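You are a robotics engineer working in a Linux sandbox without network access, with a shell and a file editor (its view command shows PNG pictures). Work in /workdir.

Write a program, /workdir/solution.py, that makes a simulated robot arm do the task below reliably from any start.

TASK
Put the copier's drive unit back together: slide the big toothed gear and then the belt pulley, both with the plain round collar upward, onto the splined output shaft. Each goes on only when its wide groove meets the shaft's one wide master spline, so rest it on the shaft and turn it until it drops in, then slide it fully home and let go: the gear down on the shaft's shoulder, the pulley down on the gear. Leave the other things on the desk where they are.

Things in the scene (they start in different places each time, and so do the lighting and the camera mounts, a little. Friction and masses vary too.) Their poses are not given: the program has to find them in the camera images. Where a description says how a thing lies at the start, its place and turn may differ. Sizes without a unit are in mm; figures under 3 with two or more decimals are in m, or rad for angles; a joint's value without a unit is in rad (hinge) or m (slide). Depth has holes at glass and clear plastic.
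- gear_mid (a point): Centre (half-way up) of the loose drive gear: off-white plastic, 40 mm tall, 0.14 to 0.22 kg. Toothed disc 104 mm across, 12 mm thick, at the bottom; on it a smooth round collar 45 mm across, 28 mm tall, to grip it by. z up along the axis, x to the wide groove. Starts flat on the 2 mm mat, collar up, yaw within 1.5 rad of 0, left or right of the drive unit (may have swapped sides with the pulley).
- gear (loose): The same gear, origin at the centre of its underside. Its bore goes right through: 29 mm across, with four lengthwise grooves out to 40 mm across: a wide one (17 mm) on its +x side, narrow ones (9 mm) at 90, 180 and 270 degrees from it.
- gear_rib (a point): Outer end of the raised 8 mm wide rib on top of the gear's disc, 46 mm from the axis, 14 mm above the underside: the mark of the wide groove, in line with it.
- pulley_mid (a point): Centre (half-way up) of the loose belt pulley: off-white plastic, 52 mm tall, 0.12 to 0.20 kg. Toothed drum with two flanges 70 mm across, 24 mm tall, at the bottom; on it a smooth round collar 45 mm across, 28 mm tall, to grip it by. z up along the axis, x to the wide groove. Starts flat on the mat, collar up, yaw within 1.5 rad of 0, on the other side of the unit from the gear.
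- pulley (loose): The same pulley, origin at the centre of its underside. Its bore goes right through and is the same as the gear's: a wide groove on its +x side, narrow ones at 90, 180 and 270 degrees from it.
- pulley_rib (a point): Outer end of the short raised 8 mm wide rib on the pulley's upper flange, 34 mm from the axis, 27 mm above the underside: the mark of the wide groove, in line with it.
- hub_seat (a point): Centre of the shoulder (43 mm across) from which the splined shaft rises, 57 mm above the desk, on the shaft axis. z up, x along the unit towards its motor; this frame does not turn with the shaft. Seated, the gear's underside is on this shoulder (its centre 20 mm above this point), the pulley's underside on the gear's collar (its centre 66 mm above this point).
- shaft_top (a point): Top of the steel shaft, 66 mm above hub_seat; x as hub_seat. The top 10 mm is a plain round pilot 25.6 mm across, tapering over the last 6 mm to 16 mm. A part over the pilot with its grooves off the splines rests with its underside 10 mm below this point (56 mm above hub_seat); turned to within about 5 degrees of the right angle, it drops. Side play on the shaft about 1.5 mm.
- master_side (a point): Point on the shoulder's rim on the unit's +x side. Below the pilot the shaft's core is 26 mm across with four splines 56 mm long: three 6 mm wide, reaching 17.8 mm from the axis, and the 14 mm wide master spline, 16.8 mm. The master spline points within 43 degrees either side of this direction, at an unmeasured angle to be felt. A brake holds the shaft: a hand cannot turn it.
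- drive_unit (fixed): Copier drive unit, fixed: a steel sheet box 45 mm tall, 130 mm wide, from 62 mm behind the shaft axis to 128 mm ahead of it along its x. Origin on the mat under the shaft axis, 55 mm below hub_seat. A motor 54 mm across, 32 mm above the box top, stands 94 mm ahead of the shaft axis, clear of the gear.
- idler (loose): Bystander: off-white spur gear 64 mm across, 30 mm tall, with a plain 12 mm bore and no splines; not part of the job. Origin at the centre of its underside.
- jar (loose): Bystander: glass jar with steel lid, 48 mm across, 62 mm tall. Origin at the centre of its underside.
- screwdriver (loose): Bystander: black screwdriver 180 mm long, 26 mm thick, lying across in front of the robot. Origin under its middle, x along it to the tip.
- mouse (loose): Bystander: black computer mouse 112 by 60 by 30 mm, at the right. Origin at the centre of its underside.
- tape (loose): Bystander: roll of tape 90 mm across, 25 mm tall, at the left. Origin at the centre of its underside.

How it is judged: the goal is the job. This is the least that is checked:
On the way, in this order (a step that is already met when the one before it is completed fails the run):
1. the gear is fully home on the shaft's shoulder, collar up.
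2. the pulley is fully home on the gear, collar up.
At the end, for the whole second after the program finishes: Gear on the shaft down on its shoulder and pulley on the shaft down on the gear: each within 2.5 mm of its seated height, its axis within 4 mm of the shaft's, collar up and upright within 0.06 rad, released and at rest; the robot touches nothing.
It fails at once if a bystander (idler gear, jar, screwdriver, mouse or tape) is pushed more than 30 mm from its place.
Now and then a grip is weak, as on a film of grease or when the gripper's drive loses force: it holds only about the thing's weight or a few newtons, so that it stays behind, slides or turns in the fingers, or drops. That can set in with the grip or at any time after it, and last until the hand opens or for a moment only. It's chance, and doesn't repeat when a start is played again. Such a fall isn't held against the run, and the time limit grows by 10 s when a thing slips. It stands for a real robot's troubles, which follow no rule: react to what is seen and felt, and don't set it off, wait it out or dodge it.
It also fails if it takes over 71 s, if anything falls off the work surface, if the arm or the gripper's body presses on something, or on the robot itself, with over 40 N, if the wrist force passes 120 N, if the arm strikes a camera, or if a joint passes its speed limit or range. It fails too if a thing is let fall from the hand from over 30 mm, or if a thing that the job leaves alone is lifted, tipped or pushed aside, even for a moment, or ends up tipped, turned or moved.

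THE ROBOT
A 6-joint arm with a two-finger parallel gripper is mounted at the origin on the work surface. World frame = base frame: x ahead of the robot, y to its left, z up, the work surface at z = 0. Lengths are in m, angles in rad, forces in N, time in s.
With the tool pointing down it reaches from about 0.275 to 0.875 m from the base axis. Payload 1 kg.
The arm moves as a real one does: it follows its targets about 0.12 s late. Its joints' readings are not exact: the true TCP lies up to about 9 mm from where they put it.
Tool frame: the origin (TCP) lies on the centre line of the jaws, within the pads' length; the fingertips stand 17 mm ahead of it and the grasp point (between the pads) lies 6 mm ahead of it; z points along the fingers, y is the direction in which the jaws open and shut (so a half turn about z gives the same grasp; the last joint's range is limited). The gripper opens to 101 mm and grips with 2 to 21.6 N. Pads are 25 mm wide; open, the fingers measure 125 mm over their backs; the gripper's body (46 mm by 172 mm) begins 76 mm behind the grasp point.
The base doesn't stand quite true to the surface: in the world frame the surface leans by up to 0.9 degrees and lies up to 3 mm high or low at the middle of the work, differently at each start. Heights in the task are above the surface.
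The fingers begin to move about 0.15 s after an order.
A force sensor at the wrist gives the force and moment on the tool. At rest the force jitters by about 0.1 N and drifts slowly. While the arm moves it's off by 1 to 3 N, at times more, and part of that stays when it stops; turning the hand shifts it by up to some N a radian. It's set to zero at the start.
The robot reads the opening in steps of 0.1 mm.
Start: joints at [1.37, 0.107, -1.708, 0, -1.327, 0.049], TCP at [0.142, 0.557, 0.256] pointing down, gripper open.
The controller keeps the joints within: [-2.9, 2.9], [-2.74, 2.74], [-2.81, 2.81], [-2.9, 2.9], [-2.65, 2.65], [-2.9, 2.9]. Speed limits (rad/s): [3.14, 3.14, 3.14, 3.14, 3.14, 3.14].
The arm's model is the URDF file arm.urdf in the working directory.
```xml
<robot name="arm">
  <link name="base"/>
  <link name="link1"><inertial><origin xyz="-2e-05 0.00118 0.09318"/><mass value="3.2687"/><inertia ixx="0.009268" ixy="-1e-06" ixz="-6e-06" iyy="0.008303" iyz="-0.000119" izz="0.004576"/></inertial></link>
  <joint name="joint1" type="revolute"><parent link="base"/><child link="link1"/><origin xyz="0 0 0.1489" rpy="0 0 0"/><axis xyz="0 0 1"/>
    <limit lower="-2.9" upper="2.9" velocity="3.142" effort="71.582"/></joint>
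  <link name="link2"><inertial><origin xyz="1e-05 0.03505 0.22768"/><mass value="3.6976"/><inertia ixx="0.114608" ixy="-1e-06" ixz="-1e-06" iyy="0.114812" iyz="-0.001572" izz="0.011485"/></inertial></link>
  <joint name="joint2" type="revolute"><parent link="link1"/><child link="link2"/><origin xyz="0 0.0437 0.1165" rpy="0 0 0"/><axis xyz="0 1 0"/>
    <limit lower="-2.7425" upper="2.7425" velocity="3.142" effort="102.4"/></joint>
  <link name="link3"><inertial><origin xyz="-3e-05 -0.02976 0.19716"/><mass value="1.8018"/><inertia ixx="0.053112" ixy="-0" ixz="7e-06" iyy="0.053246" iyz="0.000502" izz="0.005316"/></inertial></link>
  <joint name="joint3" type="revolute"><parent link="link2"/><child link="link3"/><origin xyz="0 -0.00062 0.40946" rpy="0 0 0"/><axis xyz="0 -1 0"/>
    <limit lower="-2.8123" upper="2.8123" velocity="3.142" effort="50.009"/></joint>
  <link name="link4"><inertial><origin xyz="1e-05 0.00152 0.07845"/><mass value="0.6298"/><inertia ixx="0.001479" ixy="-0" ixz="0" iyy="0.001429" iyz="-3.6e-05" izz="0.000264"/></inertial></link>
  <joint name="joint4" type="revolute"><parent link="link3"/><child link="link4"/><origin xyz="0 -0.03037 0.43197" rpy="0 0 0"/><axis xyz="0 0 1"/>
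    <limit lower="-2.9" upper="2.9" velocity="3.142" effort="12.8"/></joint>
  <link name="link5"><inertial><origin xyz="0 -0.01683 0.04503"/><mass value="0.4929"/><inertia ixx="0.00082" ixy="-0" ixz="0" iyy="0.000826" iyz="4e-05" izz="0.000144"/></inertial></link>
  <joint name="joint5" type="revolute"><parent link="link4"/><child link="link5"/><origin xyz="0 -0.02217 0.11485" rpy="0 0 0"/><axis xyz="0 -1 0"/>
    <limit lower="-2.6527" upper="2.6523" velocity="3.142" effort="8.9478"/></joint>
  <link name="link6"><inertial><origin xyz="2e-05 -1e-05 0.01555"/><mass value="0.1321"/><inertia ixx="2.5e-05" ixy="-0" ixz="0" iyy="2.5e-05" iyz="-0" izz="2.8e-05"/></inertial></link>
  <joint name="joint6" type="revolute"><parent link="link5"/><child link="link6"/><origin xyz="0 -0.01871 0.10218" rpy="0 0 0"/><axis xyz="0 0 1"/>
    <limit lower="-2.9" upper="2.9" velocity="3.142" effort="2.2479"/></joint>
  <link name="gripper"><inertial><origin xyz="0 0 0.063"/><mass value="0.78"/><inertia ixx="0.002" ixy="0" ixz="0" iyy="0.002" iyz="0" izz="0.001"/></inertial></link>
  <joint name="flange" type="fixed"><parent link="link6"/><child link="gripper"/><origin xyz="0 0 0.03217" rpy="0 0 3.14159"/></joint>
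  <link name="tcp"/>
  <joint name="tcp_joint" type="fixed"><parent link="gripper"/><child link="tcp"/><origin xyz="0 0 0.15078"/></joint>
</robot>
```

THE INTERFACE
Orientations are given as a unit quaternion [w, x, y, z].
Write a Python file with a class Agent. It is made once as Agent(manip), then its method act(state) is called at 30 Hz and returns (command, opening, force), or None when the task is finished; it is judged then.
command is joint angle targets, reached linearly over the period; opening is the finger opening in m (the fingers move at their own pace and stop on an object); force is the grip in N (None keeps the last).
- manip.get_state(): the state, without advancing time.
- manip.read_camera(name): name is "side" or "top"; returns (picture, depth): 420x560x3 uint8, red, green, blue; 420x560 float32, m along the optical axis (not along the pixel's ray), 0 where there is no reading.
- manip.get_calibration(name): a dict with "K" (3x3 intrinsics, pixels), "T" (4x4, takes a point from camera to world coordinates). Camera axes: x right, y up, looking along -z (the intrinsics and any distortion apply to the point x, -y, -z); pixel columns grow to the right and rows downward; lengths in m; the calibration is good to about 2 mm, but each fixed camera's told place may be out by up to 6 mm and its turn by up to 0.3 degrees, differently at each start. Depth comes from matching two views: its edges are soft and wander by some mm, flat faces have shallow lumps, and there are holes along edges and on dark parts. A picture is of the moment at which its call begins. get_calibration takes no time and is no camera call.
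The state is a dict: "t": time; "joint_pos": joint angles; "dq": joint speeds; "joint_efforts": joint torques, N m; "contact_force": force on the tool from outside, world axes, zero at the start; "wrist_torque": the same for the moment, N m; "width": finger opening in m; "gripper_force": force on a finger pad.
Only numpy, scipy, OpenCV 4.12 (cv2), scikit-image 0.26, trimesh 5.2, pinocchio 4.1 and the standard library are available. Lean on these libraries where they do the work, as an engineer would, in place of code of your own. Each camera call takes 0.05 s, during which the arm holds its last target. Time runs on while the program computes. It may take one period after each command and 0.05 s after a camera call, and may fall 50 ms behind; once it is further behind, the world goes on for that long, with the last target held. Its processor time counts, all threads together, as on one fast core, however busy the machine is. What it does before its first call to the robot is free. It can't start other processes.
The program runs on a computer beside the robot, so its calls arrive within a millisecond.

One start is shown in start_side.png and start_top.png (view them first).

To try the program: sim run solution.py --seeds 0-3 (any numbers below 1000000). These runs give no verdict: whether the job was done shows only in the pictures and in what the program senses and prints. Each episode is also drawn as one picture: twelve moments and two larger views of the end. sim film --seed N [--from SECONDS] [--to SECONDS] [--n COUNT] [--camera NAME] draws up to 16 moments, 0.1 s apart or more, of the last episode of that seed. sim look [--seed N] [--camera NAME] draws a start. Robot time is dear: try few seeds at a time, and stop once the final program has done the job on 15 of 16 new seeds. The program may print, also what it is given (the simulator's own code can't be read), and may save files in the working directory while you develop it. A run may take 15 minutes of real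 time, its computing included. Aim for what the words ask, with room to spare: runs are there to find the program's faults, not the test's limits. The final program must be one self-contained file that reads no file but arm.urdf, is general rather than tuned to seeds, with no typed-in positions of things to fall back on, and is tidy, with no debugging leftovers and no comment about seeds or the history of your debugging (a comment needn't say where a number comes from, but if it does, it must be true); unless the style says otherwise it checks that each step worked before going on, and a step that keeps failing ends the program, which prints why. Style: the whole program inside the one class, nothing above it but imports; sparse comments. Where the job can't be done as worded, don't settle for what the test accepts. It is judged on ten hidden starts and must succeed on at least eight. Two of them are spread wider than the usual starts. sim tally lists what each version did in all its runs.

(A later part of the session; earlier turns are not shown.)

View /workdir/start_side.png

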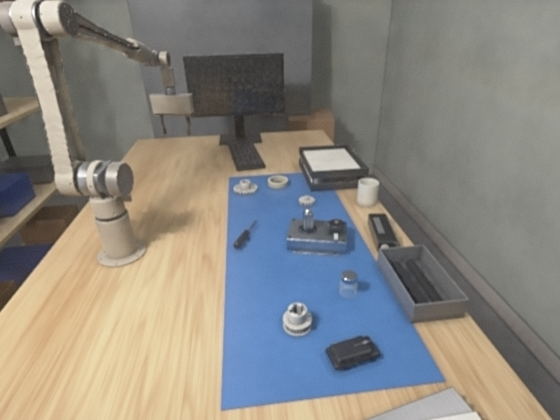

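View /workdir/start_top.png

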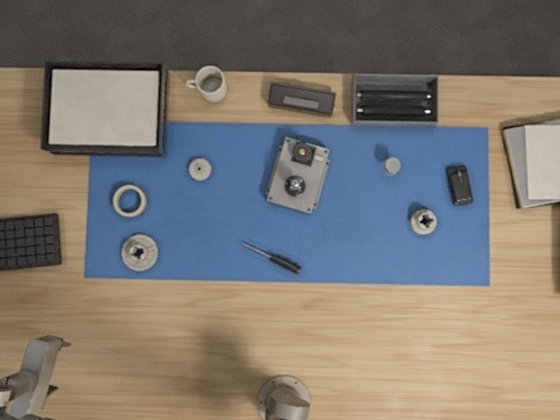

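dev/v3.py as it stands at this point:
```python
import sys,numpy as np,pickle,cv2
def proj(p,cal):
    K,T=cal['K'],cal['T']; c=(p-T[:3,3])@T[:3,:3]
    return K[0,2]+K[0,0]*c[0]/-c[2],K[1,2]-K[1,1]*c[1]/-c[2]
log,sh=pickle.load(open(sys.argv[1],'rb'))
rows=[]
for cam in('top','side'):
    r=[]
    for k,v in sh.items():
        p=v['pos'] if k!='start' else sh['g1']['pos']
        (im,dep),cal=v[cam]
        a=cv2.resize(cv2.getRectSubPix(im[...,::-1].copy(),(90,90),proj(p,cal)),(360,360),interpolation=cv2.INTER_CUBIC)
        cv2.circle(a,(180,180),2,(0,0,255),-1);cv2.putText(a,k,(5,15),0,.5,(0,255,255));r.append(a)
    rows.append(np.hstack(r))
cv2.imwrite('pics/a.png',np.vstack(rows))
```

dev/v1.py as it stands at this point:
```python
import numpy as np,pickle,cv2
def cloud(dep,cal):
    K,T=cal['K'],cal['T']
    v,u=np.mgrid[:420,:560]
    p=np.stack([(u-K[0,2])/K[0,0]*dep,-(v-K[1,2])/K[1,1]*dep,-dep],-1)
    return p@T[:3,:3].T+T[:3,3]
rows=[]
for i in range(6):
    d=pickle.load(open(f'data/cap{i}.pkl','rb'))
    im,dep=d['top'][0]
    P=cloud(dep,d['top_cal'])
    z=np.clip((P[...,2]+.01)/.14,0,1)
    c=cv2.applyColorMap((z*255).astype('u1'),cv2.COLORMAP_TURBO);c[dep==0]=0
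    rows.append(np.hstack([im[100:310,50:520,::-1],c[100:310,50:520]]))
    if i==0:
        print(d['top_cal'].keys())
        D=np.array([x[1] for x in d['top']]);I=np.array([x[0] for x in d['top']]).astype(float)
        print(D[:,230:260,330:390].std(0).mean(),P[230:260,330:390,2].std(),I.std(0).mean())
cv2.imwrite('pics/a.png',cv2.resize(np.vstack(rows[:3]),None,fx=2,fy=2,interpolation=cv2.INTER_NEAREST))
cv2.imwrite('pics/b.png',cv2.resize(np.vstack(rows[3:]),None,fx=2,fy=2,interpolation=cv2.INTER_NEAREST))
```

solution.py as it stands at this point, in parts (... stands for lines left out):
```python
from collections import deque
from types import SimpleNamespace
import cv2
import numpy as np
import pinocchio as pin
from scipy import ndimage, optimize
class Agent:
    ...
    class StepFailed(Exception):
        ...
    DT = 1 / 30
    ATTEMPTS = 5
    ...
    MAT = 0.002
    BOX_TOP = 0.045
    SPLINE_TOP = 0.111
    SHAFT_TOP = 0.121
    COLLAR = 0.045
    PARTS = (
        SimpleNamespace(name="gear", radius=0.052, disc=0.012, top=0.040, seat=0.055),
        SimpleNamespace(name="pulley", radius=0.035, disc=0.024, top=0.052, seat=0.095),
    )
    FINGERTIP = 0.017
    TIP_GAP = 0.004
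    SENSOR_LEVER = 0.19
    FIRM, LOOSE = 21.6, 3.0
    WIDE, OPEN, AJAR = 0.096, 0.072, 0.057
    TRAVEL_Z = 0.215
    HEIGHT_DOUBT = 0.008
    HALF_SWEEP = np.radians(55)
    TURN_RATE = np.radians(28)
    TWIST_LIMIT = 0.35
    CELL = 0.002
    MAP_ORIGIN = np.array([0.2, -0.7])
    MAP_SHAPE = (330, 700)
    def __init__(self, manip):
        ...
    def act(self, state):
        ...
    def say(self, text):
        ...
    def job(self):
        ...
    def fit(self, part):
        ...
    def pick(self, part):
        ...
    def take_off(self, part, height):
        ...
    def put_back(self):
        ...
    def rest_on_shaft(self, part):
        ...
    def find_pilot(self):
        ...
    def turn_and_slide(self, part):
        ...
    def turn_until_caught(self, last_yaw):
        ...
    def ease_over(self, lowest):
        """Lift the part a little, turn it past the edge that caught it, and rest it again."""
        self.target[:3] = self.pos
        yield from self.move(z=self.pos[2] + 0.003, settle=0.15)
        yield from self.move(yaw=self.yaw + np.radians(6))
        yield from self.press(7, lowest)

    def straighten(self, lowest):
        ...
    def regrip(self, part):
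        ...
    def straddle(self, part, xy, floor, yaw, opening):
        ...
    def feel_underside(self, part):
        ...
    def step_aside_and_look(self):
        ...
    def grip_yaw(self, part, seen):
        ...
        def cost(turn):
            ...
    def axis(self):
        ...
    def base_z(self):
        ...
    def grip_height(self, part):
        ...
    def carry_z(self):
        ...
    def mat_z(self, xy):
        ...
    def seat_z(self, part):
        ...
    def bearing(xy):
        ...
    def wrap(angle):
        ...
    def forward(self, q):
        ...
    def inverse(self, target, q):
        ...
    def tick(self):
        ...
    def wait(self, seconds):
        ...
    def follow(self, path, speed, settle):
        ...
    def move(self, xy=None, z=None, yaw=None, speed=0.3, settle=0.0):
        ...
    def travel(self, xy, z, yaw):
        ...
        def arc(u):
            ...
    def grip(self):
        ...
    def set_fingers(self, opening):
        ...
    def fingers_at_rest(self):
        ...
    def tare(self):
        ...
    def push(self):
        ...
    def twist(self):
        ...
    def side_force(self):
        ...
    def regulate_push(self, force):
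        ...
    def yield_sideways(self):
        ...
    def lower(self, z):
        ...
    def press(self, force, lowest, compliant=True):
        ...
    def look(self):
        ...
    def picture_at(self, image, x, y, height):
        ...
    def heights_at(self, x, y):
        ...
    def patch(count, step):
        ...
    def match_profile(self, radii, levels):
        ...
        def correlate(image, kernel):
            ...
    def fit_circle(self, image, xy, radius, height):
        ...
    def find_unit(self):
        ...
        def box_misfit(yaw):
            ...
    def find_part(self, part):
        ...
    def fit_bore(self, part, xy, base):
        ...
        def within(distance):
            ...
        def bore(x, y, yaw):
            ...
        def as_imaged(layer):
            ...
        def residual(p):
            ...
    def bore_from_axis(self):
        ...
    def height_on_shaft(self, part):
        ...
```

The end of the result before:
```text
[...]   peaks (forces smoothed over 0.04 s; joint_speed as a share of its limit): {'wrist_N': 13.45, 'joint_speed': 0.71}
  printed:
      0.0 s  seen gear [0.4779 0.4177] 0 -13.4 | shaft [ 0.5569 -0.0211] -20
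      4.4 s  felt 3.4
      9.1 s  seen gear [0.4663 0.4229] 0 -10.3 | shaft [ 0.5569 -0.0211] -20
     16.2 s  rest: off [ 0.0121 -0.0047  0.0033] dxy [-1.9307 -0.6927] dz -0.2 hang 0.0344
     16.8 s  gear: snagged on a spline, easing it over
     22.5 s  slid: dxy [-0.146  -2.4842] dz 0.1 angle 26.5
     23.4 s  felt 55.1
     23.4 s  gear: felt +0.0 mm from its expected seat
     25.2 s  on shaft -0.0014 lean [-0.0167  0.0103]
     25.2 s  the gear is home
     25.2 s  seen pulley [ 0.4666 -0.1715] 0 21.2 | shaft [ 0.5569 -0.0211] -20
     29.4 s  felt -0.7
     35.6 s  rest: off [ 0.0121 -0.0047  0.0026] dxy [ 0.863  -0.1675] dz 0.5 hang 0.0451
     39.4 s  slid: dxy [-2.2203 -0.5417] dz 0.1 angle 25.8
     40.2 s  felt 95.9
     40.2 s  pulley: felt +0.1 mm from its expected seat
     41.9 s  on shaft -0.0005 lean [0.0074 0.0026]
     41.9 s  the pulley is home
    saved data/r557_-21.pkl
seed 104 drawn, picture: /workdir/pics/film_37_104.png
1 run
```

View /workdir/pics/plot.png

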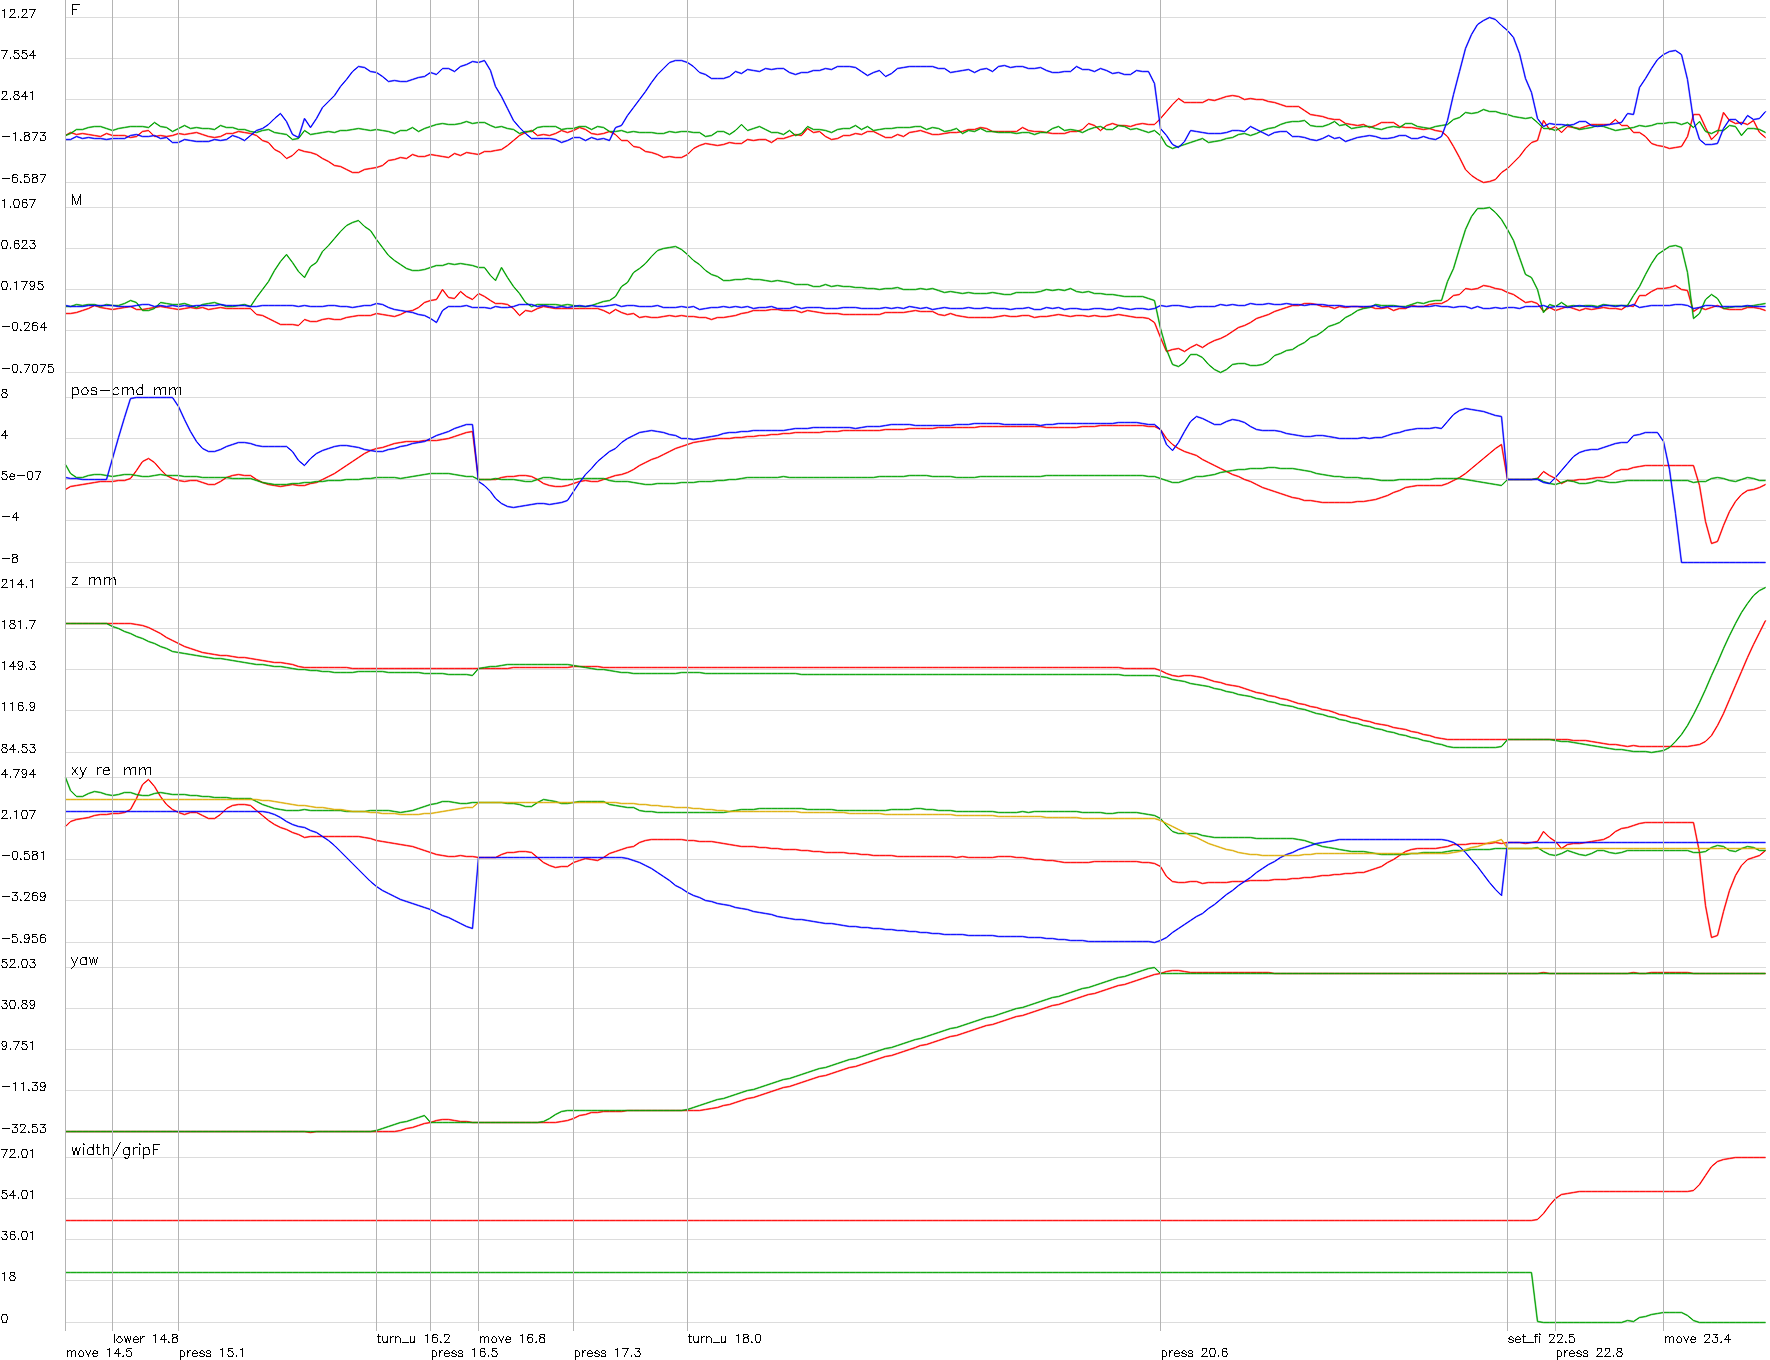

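```bash
cd /workdir; sed -i 's/self.move(z=self.pos\[2\] + 0.003, settle=0.15)/self.move(z=self.pos[2] + 0.004, settle=0.15)/' solution.py; sed -n '450,$p' solution.py; awk 'length>120' solution.py; sim run solution.py --seeds 200-207 | grep -v drawn
```

```text
        def arc(u):
            radius, angle, *rest = start + u * (goal - start)
            return np.r_[radius * np.cos(angle), radius * np.sin(angle), rest]

        yield from self.follow(arc, speed=0.75, settle=0)
        yield from self.move(z=z, speed=0.5, settle=0.15)

    def grip(self):
        for _ in range(3):
            self.opening = 0.0
            yield from self.fingers_at_rest()
            width, force = self.state["width"], self.state["gripper_force"]
            if abs(width - self.COLLAR) < 0.005 and force > self.FIRM / 2:
                self.holding, self.held_width = True, width
                return
            self.say(f"poor grip: {width * 1000:.0f} mm, {force:.0f} N")
            if width < self.COLLAR - 0.008:
                break
            yield from self.set_fingers(np.clip(width + 0.01, self.AJAR, self.WIDE))
        raise self.StepFailed("no firm grip on the collar")

    def set_fingers(self, opening):
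        """Stop pushing and bring the fingers to an opening wider than the collar."""
        self.holding = False
        if self.opening == 0:
            self.target[:3] = self.pos
        self.opening = opening
        for _ in range(45):
            if abs(self.state["width"] - opening) < 0.004:
                return
            yield from self.tick()
        raise self.StepFailed("the fingers are blocked")

    def fingers_at_rest(self):
        yield from self.wait(0.25)
        widths = deque(maxlen=4)
        for _ in range(45):
            widths.append(self.state["width"])
            if len(widths) == 4 and np.ptp(widths) < 0.0003:
                return
            yield from self.tick()

    def tare(self):
        self.force_zero = np.array(self.state["contact_force"])
        self.moment_zero = np.array(self.state["wrist_torque"])

    def push(self):
        return self.state["contact_force"][2] - self.force_zero[2]

    def twist(self):
        return self.state["wrist_torque"][2] - self.moment_zero[2]

    def side_force(self):
        # Taken from the moment, which shifts far less than the force when the hand turns.
        moment = self.state["wrist_torque"] - self.moment_zero
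        return np.array([-moment[1], moment[0]]) / self.SENSOR_LEVER

    def regulate_push(self, force):
        self.target[2] -= np.clip(0.003 * (force - self.push()), -0.03, 0.045) * self.DT

    def yield_sideways(self):
        if np.linalg.norm(self.pos[:2] - self.axis) > 0.024:
            raise self.StepFailed("it wanders off the shaft")
        force = self.side_force()
        excess = max(0.0, 1 - 0.6 / max(np.linalg.norm(force), 1e-6))
        self.target[:2] += np.clip(0.003 * excess * force, -0.015, 0.015) * self.DT

    def lower(self, z):
        """Go down briskly to z; true if something was touched on the way."""
        while self.target[2] > z:
            if self.push() > 6:
                self.target[2] = self.pos[2]
                return True
            self.target[2] -= 0.06 * self.DT
            yield from self.tick()
        return False

    def press(self, force, lowest, compliant=True):
        """Go down until the hand stands still under the force, or has reached the lowest height."""
        loaded = 0
        for _ in range(round(6 / self.DT)):
            self.regulate_push(force)
            if compliant:
                self.yield_sideways()
                self.target[3] += np.clip(0.5 * (self.twist() - np.clip(self.twist(), -0.1, 0.1)), -0.2, 0.2) * self.DT
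            yield from self.tick()
            loaded = loaded + 1 if self.push() > 0.65 * force else 0
            still = np.ptp(self.recent_z) < 0.0004
            if self.pos[2] < lowest or (still and loaded >= (8 if compliant else 3)):
                return
        raise self.StepFailed("no firm contact")

    # ---- Vision ----

    def look(self):
        """Take pictures from above and make a map of heights over the mat."""
        calibration = self.manip.get_calibration("top")
        self.K, self.T = calibration["K"], calibration["T"]
        pictures, depths = zip(*(self.manip.read_camera("top") for _ in range(3)))
        self.rgb = np.mean(pictures, axis=0, dtype=np.float32)
        self.grey = cv2.cvtColor(self.rgb, cv2.COLOR_RGB2GRAY)
        readings = np.count_nonzero(depths, axis=0)
        v, u = np.nonzero(readings)
        depth = np.sum(depths, axis=0)[v, u] / readings[v, u]
        rays = np.c_[(u - self.K[0, 2]) / self.K[0, 0], (self.K[1, 2] - v) / self.K[1, 1], -np.ones(len(u))]
        points = (rays * depth[:, None]) @ self.T[:3, :3].T + self.T[:3, 3]

        if self.plane is None:
            red, _, blue = self.rgb[v, u].T
            mat = points[(blue > 1.35 * red) & (np.abs(points[:, 2]) < 0.04)]
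            if len(mat) < 2000:
                raise self.StepFailed("the mat is not seen")
            self.mat_middle = mat[:, :2].mean(axis=0)
            self.plane = np.linalg.lstsq(np.c_[mat[:, :2], np.ones(len(mat))], mat[:, 2], rcond=None)[0]

        heights = points[:, 2] - points[:, :2] @ self.plane[:2] - self.plane[2]
        cells = np.rint((points[:, :2] - self.MAP_ORIGIN) / self.CELL).astype(int)
        inside = np.all((cells >= 0) & (cells < self.MAP_SHAPE), axis=1)
        index = np.ravel_multi_index(cells[inside].T, self.MAP_SHAPE)
        total, count = (
            cv2.GaussianBlur(np.bincount(index, w, np.prod(self.MAP_SHAPE)).reshape(self.MAP_SHAPE), (0, 0), 1)
            for w in (heights[inside], np.ones(len(index))))
        self.heights = (total / (count + 1e-6)).astype(np.float32)

    def picture_at(self, image, x, y, height):
        """Sample an image at points lying the given height above the mat."""
        z = self.plane[0] * x + self.plane[1] * y + self.plane[2] + height
        p = (np.stack([x, y, z], axis=-1) - self.T[:3, 3]) @ self.T[:3, :3]
        u = self.K[0, 2] - self.K[0, 0] * p[..., 0] / p[..., 2]
        v = self.K[1, 2] + self.K[1, 1] * p[..., 1] / p[..., 2]
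        return cv2.remap(image, u.astype(np.float32), v.astype(np.float32), cv2.INTER_CUBIC)

    def heights_at(self, x, y):
        cells = [(x - self.MAP_ORIGIN[0]) / self.CELL, (y - self.MAP_ORIGIN[1]) / self.CELL]
        return ndimage.map_coordinates(self.heights, cells, order=1)

    @staticmethod
    def patch(count, step):
        line = np.arange(-count, count + 1) * step
        return np.meshgrid(line, line, indexing="ij")

    def match_profile(self, radii, levels):
        """For every map cell, the misfit and the base height of a stepped round shape centred there."""
        r = np.hypot(*self.patch(32, self.CELL))
        shape = np.select([r < radius for radius in radii], levels, levels[-1])
        shape = cv2.GaussianBlur(shape, (0, 0), 1.8)
        weight = (r < radii[-1]) / np.maximum(r, 0.02)
        weight /= weight.sum()

        def correlate(image, kernel):
            return cv2.filter2D(image, -1, kernel.astype(np.float32), borderType=cv2.BORDER_CONSTANT)

        base = correlate(self.heights, weight) - np.sum(weight * shape)
        square = (correlate(self.heights ** 2, weight) - 2 * correlate(self.heights, weight * shape)
                  + np.sum(weight * shape ** 2))
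        return np.sqrt(np.maximum(square - base ** 2, 0)), base

    def fit_circle(self, image, xy, radius, height):
        """Fit a circle to an edge that brightens outward; returns centre, radius and share of edge found."""
        angle = np.linspace(0, 2 * np.pi, 72, endpoint=False)
        ray = np.c_[np.cos(angle), np.sin(angle)]
        for span in (0.009, 0.005):
            r = radius + np.arange(-span, span, 0.0004)
            profiles = self.picture_at(image, xy[0] + ray[:, :1] * r, xy[1] + ray[:, 1:] * r, height)
            slope = ndimage.gaussian_filter1d(profiles, 2.5, axis=1, order=1, mode="nearest")
            edge = xy + ray * r[slope.argmax(axis=1), None]
            fit = optimize.least_squares(lambda c: np.hypot(*(edge - c[:2]).T) - c[2], [*xy, radius],
                                         loss="cauchy", f_scale=0.0007, x_scale=0.001)
            xy, radius = fit.x[:2], fit.x[2]
        return xy, radius, np.mean(np.abs(fit.fun) < 0.0015)

    def find_unit(self):
        misfit, base = self.match_profile([0.015, 0.026, 0.055], [0.118, 0.055, self.BOX_TOP])
        misfit = np.hypot(misfit, base / 2)
        if misfit.min() > 0.012:
            raise self.StepFailed("the drive unit is not seen")
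        rough = self.MAP_ORIGIN + self.CELL * np.array(np.unravel_index(misfit.argmin(), misfit.shape))
        # The dark bearing flange round the shaft has a sharper edge than the depth map.
        centre, _, share = self.fit_circle(self.grey, rough, 0.029, self.BOX_TOP + 0.003)
        self.shaft = centre if share > 0.5 and np.linalg.norm(centre - rough) < 0.009 else rough

        x, y = self.patch(40, 0.004)
        seen = self.heights_at(self.shaft[0] + x, self.shaft[1] + y)

        def box_misfit(yaw):
            ahead, aside = x * np.cos(yaw) + y * np.sin(yaw), y * np.cos(yaw) - x * np.sin(yaw)
            box = (ahead > -0.062) & (ahead < 0.128) & (np.abs(aside) < 0.065)
            motor = np.hypot(ahead - 0.094, aside) < 0.027
            return np.minimum(np.abs(seen - self.BOX_TOP * box - 0.032 * motor), 0.03).sum()

        self.unit_yaw = min(np.radians(np.arange(-180, 180, 1.5)), key=box_misfit)

    def find_part(self, part):
        """Place, base height and groove direction of a loose part that stands collar up."""
        misfit, base = self.match_profile([0.0155, self.COLLAR / 2, part.radius, part.radius + 0.011],
                                          [0.01, part.top, part.disc, 0])
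        misfit[(base < -0.015) | (base > 0.09)] = 1
        red, blue = self.rgb[..., 0], self.rgb[..., 2]
        outlines = (-red, (blue - red) / (blue + red + 1))  # the second one survives glare on the mat
        for _ in range(8):
            cell = np.unravel_index(misfit.argmin(), misfit.shape)
            cv2.circle(misfit, (int(cell[1]), int(cell[0])), 15, 1, -1)
            level = float(base[cell]) if base[cell] > 0.015 else 0
            rough = self.MAP_ORIGIN + self.CELL * np.array(cell)
            for image in outlines:
                xy, radius, share = self.fit_circle(image, rough, part.radius, level + part.disc - 0.003)
                if share > 0.45 and abs(radius - part.radius) < 0.0035:
                    yaw, unexplained = self.fit_bore(part, xy, level)
                    if unexplained < 0.4:
                        return SimpleNamespace(xy=xy, base=level, yaw=yaw)
        raise self.StepFailed("it is not seen standing collar up anywhere")

    def fit_bore(self, part, xy, base):
        """Fit a drawing of the grooved bore to the picture; returns its yaw and the relative misfit."""
        x, y = self.patch(28, 0.001)
        face = np.hypot(x, y) < self.COLLAR / 2
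        seen = self.picture_at(self.grey, xy[0] + x, xy[1] + y, base + part.top)[face]
        if np.std(seen) < 0.22 * np.mean(seen):
            return 0.0, np.inf
        parallax = (xy - self.T[:2, 3]) / (self.T[2, 3] - base - part.top) * part.top

        def within(distance):
            return np.clip(0.5 - distance / 0.001, 0, 1)

        def bore(x, y, yaw):
            # A little under the true size, as the bright plastic bleeds into the dark hole.
            a, b = x * np.cos(yaw) + y * np.sin(yaw), y * np.cos(yaw) - x * np.sin(yaw)
            r = np.hypot(x, y)
            grooves = np.minimum(np.minimum(np.abs(a), np.abs(b)) - 0.0039, np.maximum(np.abs(b) - 0.0078, -a))
            return within(np.minimum(r - 0.013, np.maximum(grooves, r - 0.0189)))

        def as_imaged(layer):
            soft = cv2.GaussianBlur(layer, (0, 0), 3.1)
            return (4 * soft - 3 * cv2.GaussianBlur(soft, (0, 0), 3.5))[face]

        def residual(p):
            px, py = x - p[1], y - p[2]
            mouth = bore(px, py, p[0])
            through = mouth * bore(px + parallax[0], py + parallax[1], p[0])
            wall, core = mouth - through, within(np.hypot(px, py) - 0.0155)
            layers = np.c_[as_imaged(wall * core), as_imaged(wall * (1 - core)), as_imaged(through),
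                           np.ones(len(seen)), 50 * x[face], 50 * y[face]]
            shades = np.linalg.solve(layers.T @ layers + 1e-3 * np.eye(6), layers.T @ seen)
            return layers @ shades - seen

        rough = min(np.radians(np.arange(0, 360, 15)), key=lambda yaw: np.sum(residual([yaw, 0, 0]) ** 2))
        fits = [optimize.least_squares(residual, [rough + k * np.pi / 2, 0, 0], x_scale=[0.05, 0.001, 0.001],
                                       ftol=1e-2, max_nfev=8) for k in range(4)]
        best = min(fits, key=lambda fit: fit.cost)
        return self.wrap(best.x[0]), np.std(best.fun) / np.std(seen)

    def bore_from_axis(self):
        """How far the mouth of the bore of a part on the shaft is seen from the shaft's axis."""
        x, y = self.patch(35, self.CELL)
        seen = self.heights_at(self.shaft[0] + x, self.shaft[1] + y)
        hollow = cv2.morphologyEx(seen, cv2.MORPH_BLACKHAT, cv2.getStructuringElement(cv2.MORPH_ELLIPSE, (17, 17)))
        hollow[np.hypot(x, y) > 0.032] = 0
        mouth = hollow >= hollow.max() / 2
        return np.array([x[mouth].mean(), y[mouth].mean()])

    def height_on_shaft(self, part):
        """Rough height of the part's underside if it is seen on the shaft, else None."""
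        angle, r = np.meshgrid(np.linspace(0, 2 * np.pi, 48, endpoint=False),
                               np.linspace(0.026, part.radius - 0.005, 5))
        ring = self.heights_at(self.shaft[0] + r * np.cos(angle), self.shaft[1] + r * np.sin(angle))
        low, middle = np.percentile(ring, [25, 50]) - part.disc
        return middle if low > part.seat - 0.013 else None
seed 200: ran (42.58 s, 0.32 s of it while the program computed)
  peaks (forces smoothed over 0.04 s; joint_speed as a share of its limit): {'wrist_N': 12.24, 'joint_speed': 0.7}
  printed:
     21.3 s  gear: felt -0.4 mm from its expected seat
     23.2 s  the gear is home
     39.4 s  pulley: felt -0.0 mm from its expected seat
     41.1 s  the pulley is home
seed 201: ran (36.74 s, 0.38 s of it while the program computed)
  peaks (forces smoothed over 0.04 s; joint_speed as a share of its limit): {'wrist_N': 13.48, 'joint_speed': 0.7}
  printed:
     18.4 s  gear: felt +0.1 mm from its expected seat
     20.2 s  the gear is home
     33.7 s  pulley: felt +0.1 mm from its expected seat
     35.3 s  the pulley is home
seed 202: ran (39.93 s, 0.3 s of it while the program computed)
  peaks (forces smoothed over 0.04 s; joint_speed as a share of its limit): {'wrist_N': 12.6, 'joint_speed': 0.71}
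  printed:
     20.9 s  gear: felt +0.3 mm from its expected seat
     22.8 s  the gear is home
     36.8 s  pulley: felt +0.1 mm from its expected seat
     38.5 s  the pulley is home
seed 203: ran (41.73 s, 0.33 s of it while the program computed)
  peaks (forces smoothed over 0.04 s; joint_speed as a share of its limit): {'wrist_N': 13.97, 'joint_speed': 0.7}
  printed:
     21.8 s  gear: felt +1.4 mm from its expected seat
     23.6 s  the gear is home
     38.7 s  pulley: felt -0.1 mm from its expected seat
     40.3 s  the pulley is home
seed 204: ran (37.38 s, 0.31 s of it while the program computed)
  peaks (forces smoothed over 0.04 s; joint_speed as a share of its limit): {'wrist_N': 12.56, 'joint_speed': 0.7}
  printed:
     19.3 s  gear: felt -0.6 mm from its expected seat
     21.1 s  the gear is home
     34.3 s  pulley: felt +0.2 mm from its expected seat
     35.9 s  the pulley is home
seed 205: ran (42.61 s, 0.31 s of it while the program computed)
  peaks (forces smoothed over 0.04 s; joint_speed as a share of its limit): {'wrist_N': 12.07, 'joint_speed': 0.72}
  printed:
     22.0 s  gear: felt +0.0 mm from its expected seat
     24.0 s  the gear is home
     39.4 s  pulley: felt +0.0 mm from its expected seat
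     41.2 s  the pulley is home
seed 206: ran (39.97 s, 0.33 s of it while the program computed)
  peaks (forces smoothed over 0.04 s; joint_speed as a share of its limit): {'wrist_N': 12.0, 'joint_speed': 0.72}
  printed:
     21.6 s  gear: felt +0.0 mm from its expected seat
     23.6 s  the gear is home
     36.7 s  pulley: felt -0.2 mm from its expected seat
     38.5 s  the pulley is home
seed 207: ran (39.85 s, 0.35 s of it while the program computed)
  peaks (forces smoothed over 0.04 s; joint_speed as a share of its limit): {'wrist_N': 14.26, 'joint_speed': 0.7}
  printed:
     21.2 s  gear: felt +0.1 mm from its expected seat
     23.0 s  the gear is home
     36.8 s  pulley: felt +0.1 mm from its expected seat
     38.4 s  the pulley is home
8 run
```

```bash
cd /workdir; sim run solution.py --seeds 208-215 | grep -v drawn; sim tally; python3 - <<'E'
import cv2,glob,numpy as np
T=[];S=[]
for s in range(200,216):
    im=cv2.imread(glob.glob(f'pics/film_*_{s}.png')[0])
    a=im[675+200:675+320,600+230:600+400]; a=cv2.resize(a,(340,240),interpolation=2); cv2.putText(a,str(s),(4,18),0,.6,(0,0,255),2)
    S.append(a)
cv2.imwrite('pics/a.png',np.vstack([np.hstack(S[i:i+4]) for i in range(0,16,4)]))
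# start vs end side view difference
D=[]
for s in range(200,216):
    im=cv2.imread(glob.glob(f'pics/film_*_{s}.png')[0])
    a=im[0:225,0:300];b=im[450:675,900:1200]
    D.append(cv2.resize(np.clip(cv2.absdiff(a,b).astype(int)*3,0,255).astype('u1')[70:220,90:280],None,fx=2.2,fy=2.2))
cv2.imwrite('pics/b.png',np.vstack([np.hstack(D[i:i+4]) for i in range(0,16,4)]))
E
```

View /workdir/pics/a.png

View /workdir/pics/b.png

```text
seed 208: ran (39.62 s, 0.32 s of it while the program computed)
  peaks (forces smoothed over 0.04 s; joint_speed as a share of its limit): {'wrist_N': 12.35, 'joint_speed': 0.72}
  printed:
     21.1 s  gear: felt +0.6 mm from its expected seat
     22.9 s  the gear is home
     36.6 s  pulley: felt +0.1 mm from its expected seat
     38.2 s  the pulley is home
seed 209: ran (40.73 s, 0.4 s of it while the program computed)
  peaks (forces smoothed over 0.04 s; joint_speed as a share of its limit): {'wrist_N': 11.81, 'joint_speed': 0.72}
  printed:
     22.1 s  gear: felt +0.9 mm from its expected seat
     24.1 s  the gear is home
     37.5 s  pulley: felt +0.1 mm from its expected seat
     39.3 s  the pulley is home
seed 210: ran (42.79 s, 0.33 s of it while the program computed)
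  peaks (forces smoothed over 0.04 s; joint_speed as a share of its limit): {'wrist_N': 12.38, 'joint_speed': 0.71}
  printed:
     22.6 s  gear: felt +1.0 mm from its expected seat
     24.4 s  the gear is home
     39.7 s  pulley: felt +0.1 mm from its expected seat
     41.3 s  the pulley is home
seed 211: ran (41.35 s, 0.35 s of it while the program computed)
  peaks (forces smoothed over 0.04 s; joint_speed as a share of its limit): {'wrist_N': 12.12, 'joint_speed': 0.7}
  printed:
     21.6 s  gear: felt +0.6 mm from its expected seat
     23.6 s  the gear is home
     38.1 s  pulley: felt +0.1 mm from its expected seat
     39.9 s  the pulley is home
seed 212: ran (41.06 s, 0.33 s of it while the program computed)
  peaks (forces smoothed over 0.04 s; joint_speed as a share of its limit): {'wrist_N': 11.72, 'joint_speed': 0.7}
  printed:
     21.1 s  gear: felt -0.8 mm from its expected seat
     23.0 s  the gear is home
     37.8 s  pulley: felt -0.0 mm from its expected seat
     39.6 s  the pulley is home
seed 213: ran (49.86 s, 0.47 s of it while the program computed)
  peaks (forces smoothed over 0.04 s; joint_speed as a share of its limit): {'wrist_N': 11.27, 'joint_speed': 0.72}
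  printed:
     20.1 s  gear: felt +1.1 mm from its expected seat
     22.1 s  the gear is home
     29.5 s  pulley: it slipped out of the fingers
     46.6 s  pulley: felt +0.1 mm from its expected seat
     48.4 s  the pulley is home
seed 214: ran (40.29 s, 0.36 s of it while the program computed)
  peaks (forces smoothed over 0.04 s; joint_speed as a share of its limit): {'wrist_N': 14.51, 'joint_speed': 0.7}
  printed:
     21.4 s  gear: felt +0.5 mm from its expected seat
     23.0 s  the gear is home
     37.4 s  pulley: felt +0.1 mm from its expected seat
     38.8 s  the pulley is home
seed 215: ran (40.7 s, 0.4 s of it while the program computed)
  peaks (forces smoothed over 0.04 s; joint_speed as a share of its limit): {'wrist_N': 13.63, 'joint_speed': 0.7}
  printed:
     21.1 s  gear: felt -0.5 mm from its expected seat
     22.9 s  the gear is home
     37.6 s  pulley: felt +0.1 mm from its expected seat
     39.2 s  the pulley is home
8 run
versions 1-4: 15 runs
version 5, dev/logged.py: 1 runs, on seeds 3; peak wrist force 14 N, highest fall 0 mm, largest shift of a thing to be left alone 0 mm
version 6, dev/logged.py: 1 runs, on seeds 4; peak wrist force 13 N, highest fall 111 mm, largest shift of a thing to be left alone 0 mm
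version 7, dev/logged.py: 1 runs, on seeds 13; peak wrist force 10 N, highest fall 28 mm, largest shift of a thing to be left alone 0 mm
version 8, dev/logged.py: 1 runs, on seeds 15; peak wrist force 13 N, highest fall 0 mm, largest shift of a thing to be left alone 0 mm
version 9, dev/logged.py: 2 runs, on seeds 13,16; peak wrist force 20 N, highest fall 21 mm, largest shift of a thing to be left alone 0 mm
version 10, dev/logged.py: 2 runs, on seeds 13,16; peak wrist force 13 N, highest fall 15 mm, largest shift of a thing to be left alone 0 mm
version 11, dev/logged.py: 2 runs, on seeds 13,16; peak wrist force 17 N, highest fall 36 mm, largest shift of a thing to be left alone 0 mm
version 12, dev/logged.py: 2 runs, on seeds 13,16; peak wrist force 13 N, highest fall 21 mm, largest shift of a thing to be left alone 0 mm
version 13, solution.py: 8 runs, on seeds 100-107; peak wrist force 15 N, highest fall 0 mm, largest shift of a thing to be left alone 0 mm
version 14, dev/logged.py: 1 runs, on seeds 104; peak wrist force 14 N, highest fall 0 mm, largest shift of a thing to be left alone 0 mm
version 15, dev/logged.py: 1 runs, on seeds 104; peak wrist force 13 N, highest fall 0 mm, largest shift of a thing to be left alone 0 mm
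version 16, solution.py as it stands: 16 runs, on seeds 200-215; peak wrist force 14 N, highest fall 0 mm, largest shift of a thing to be left alone 0 mm
```

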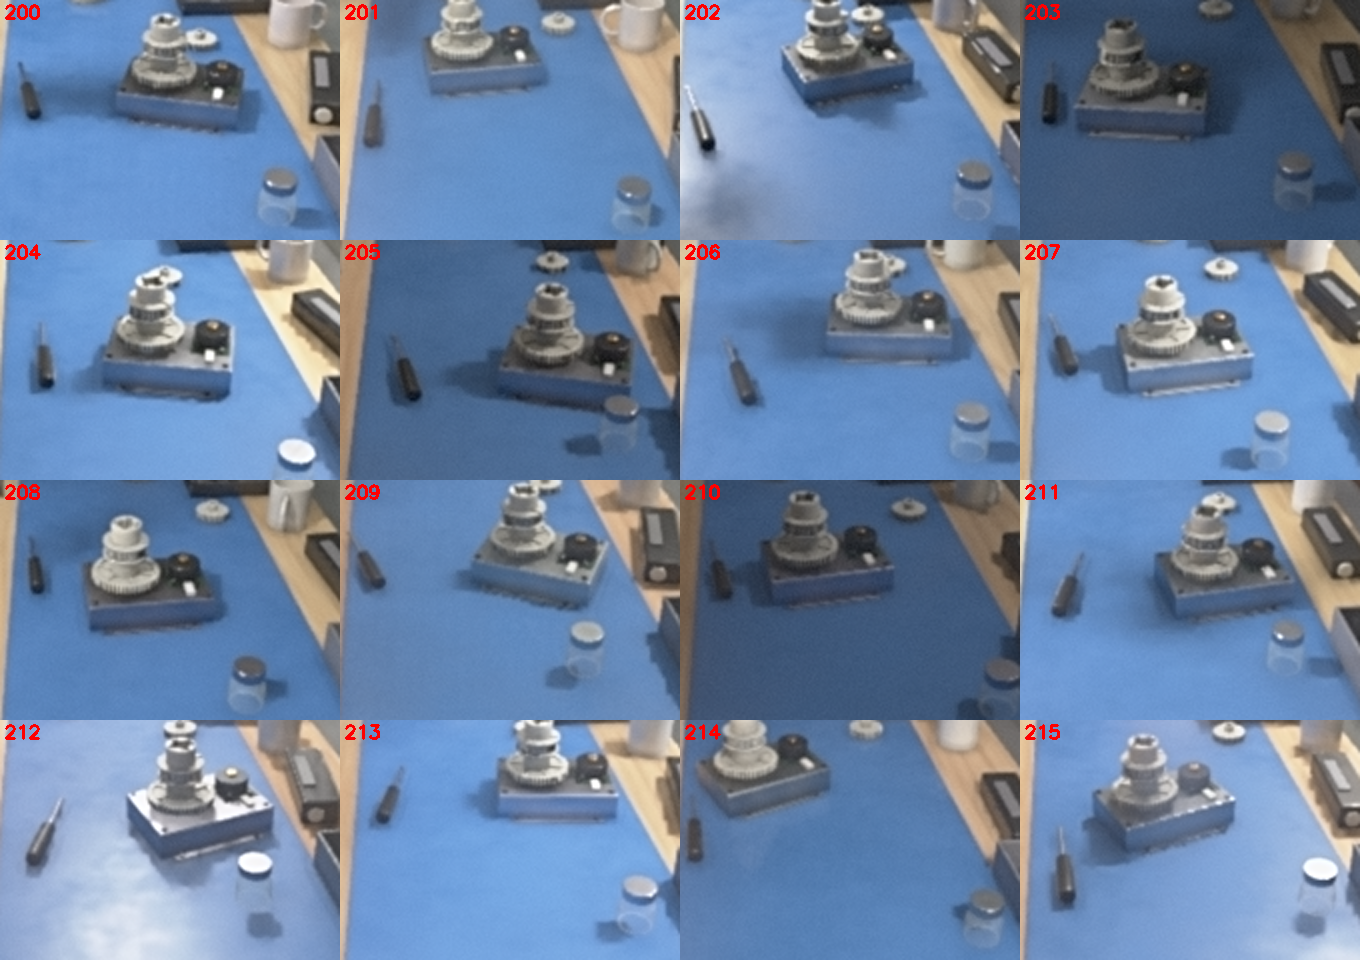

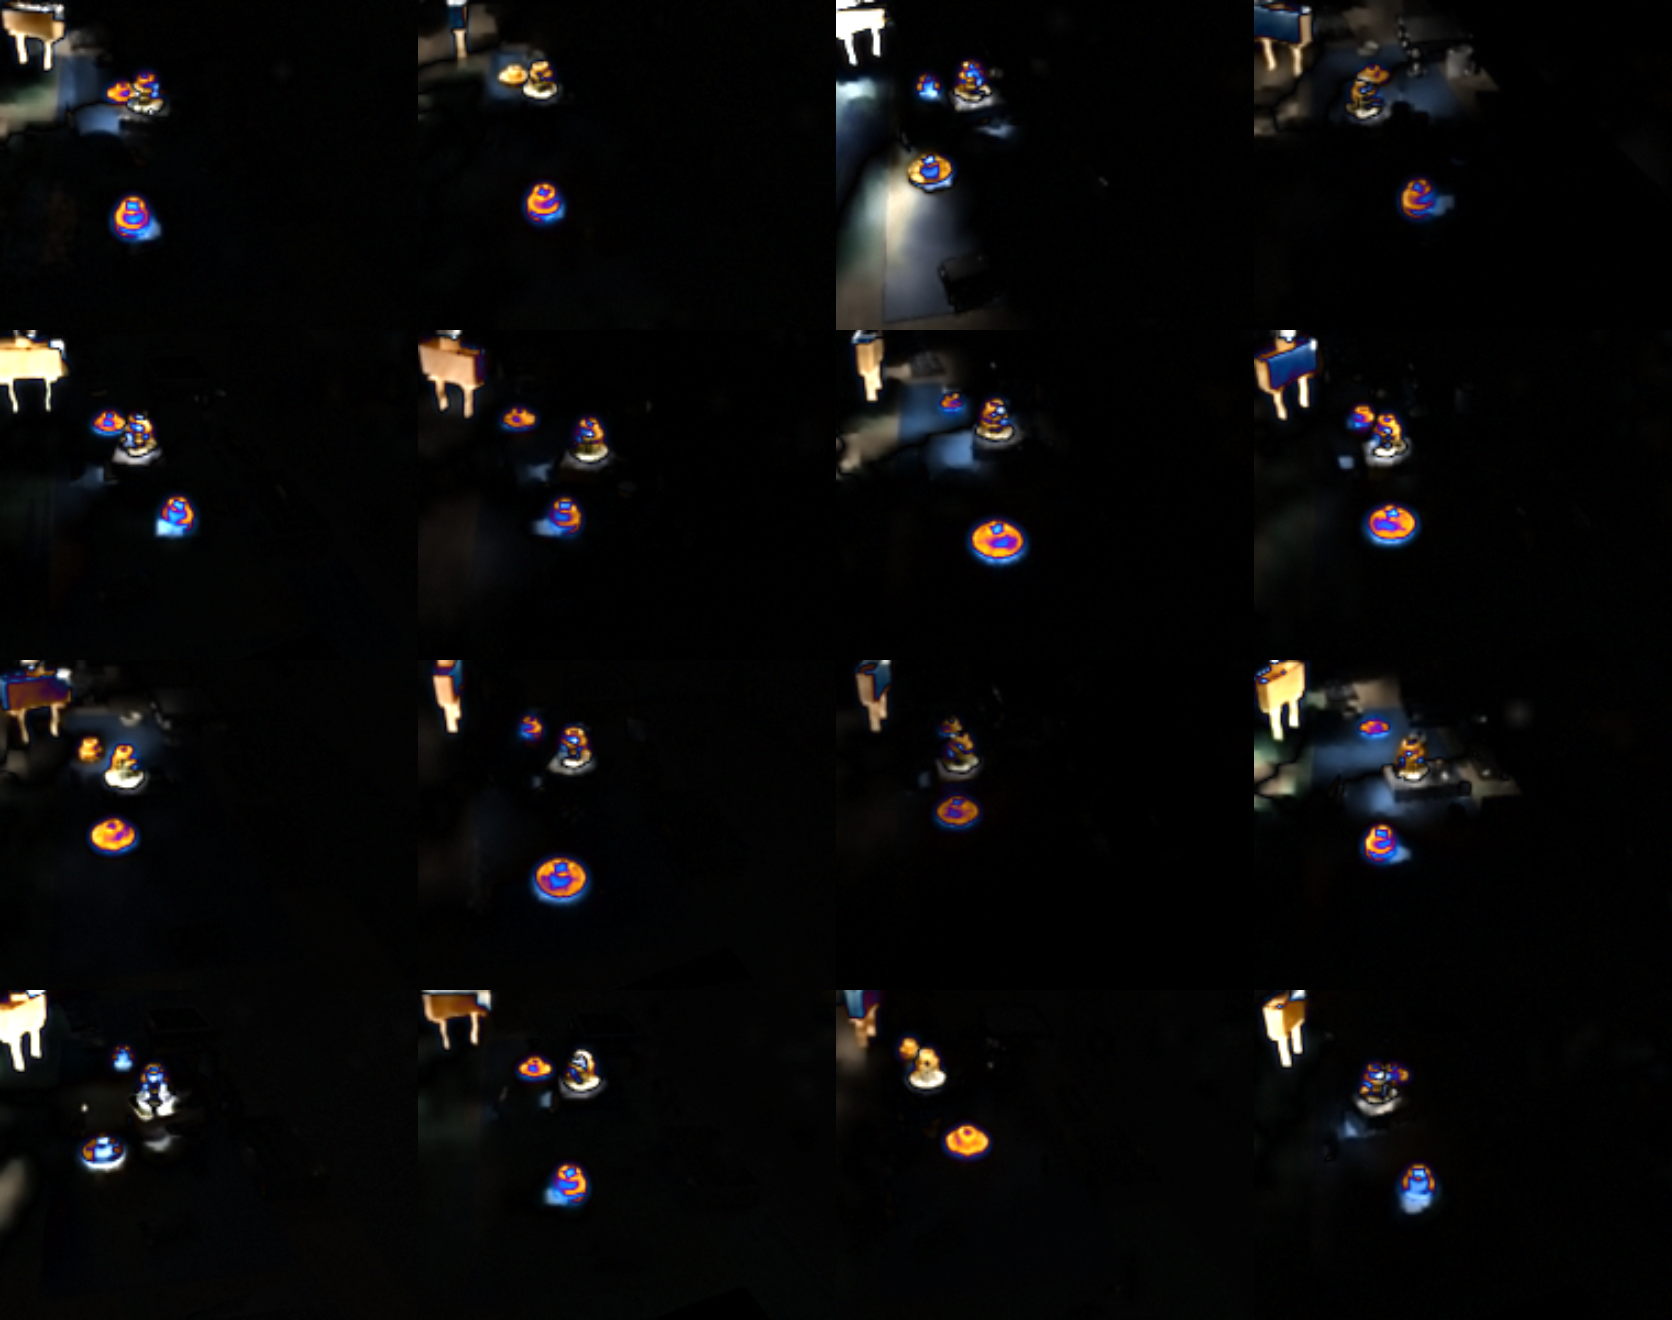

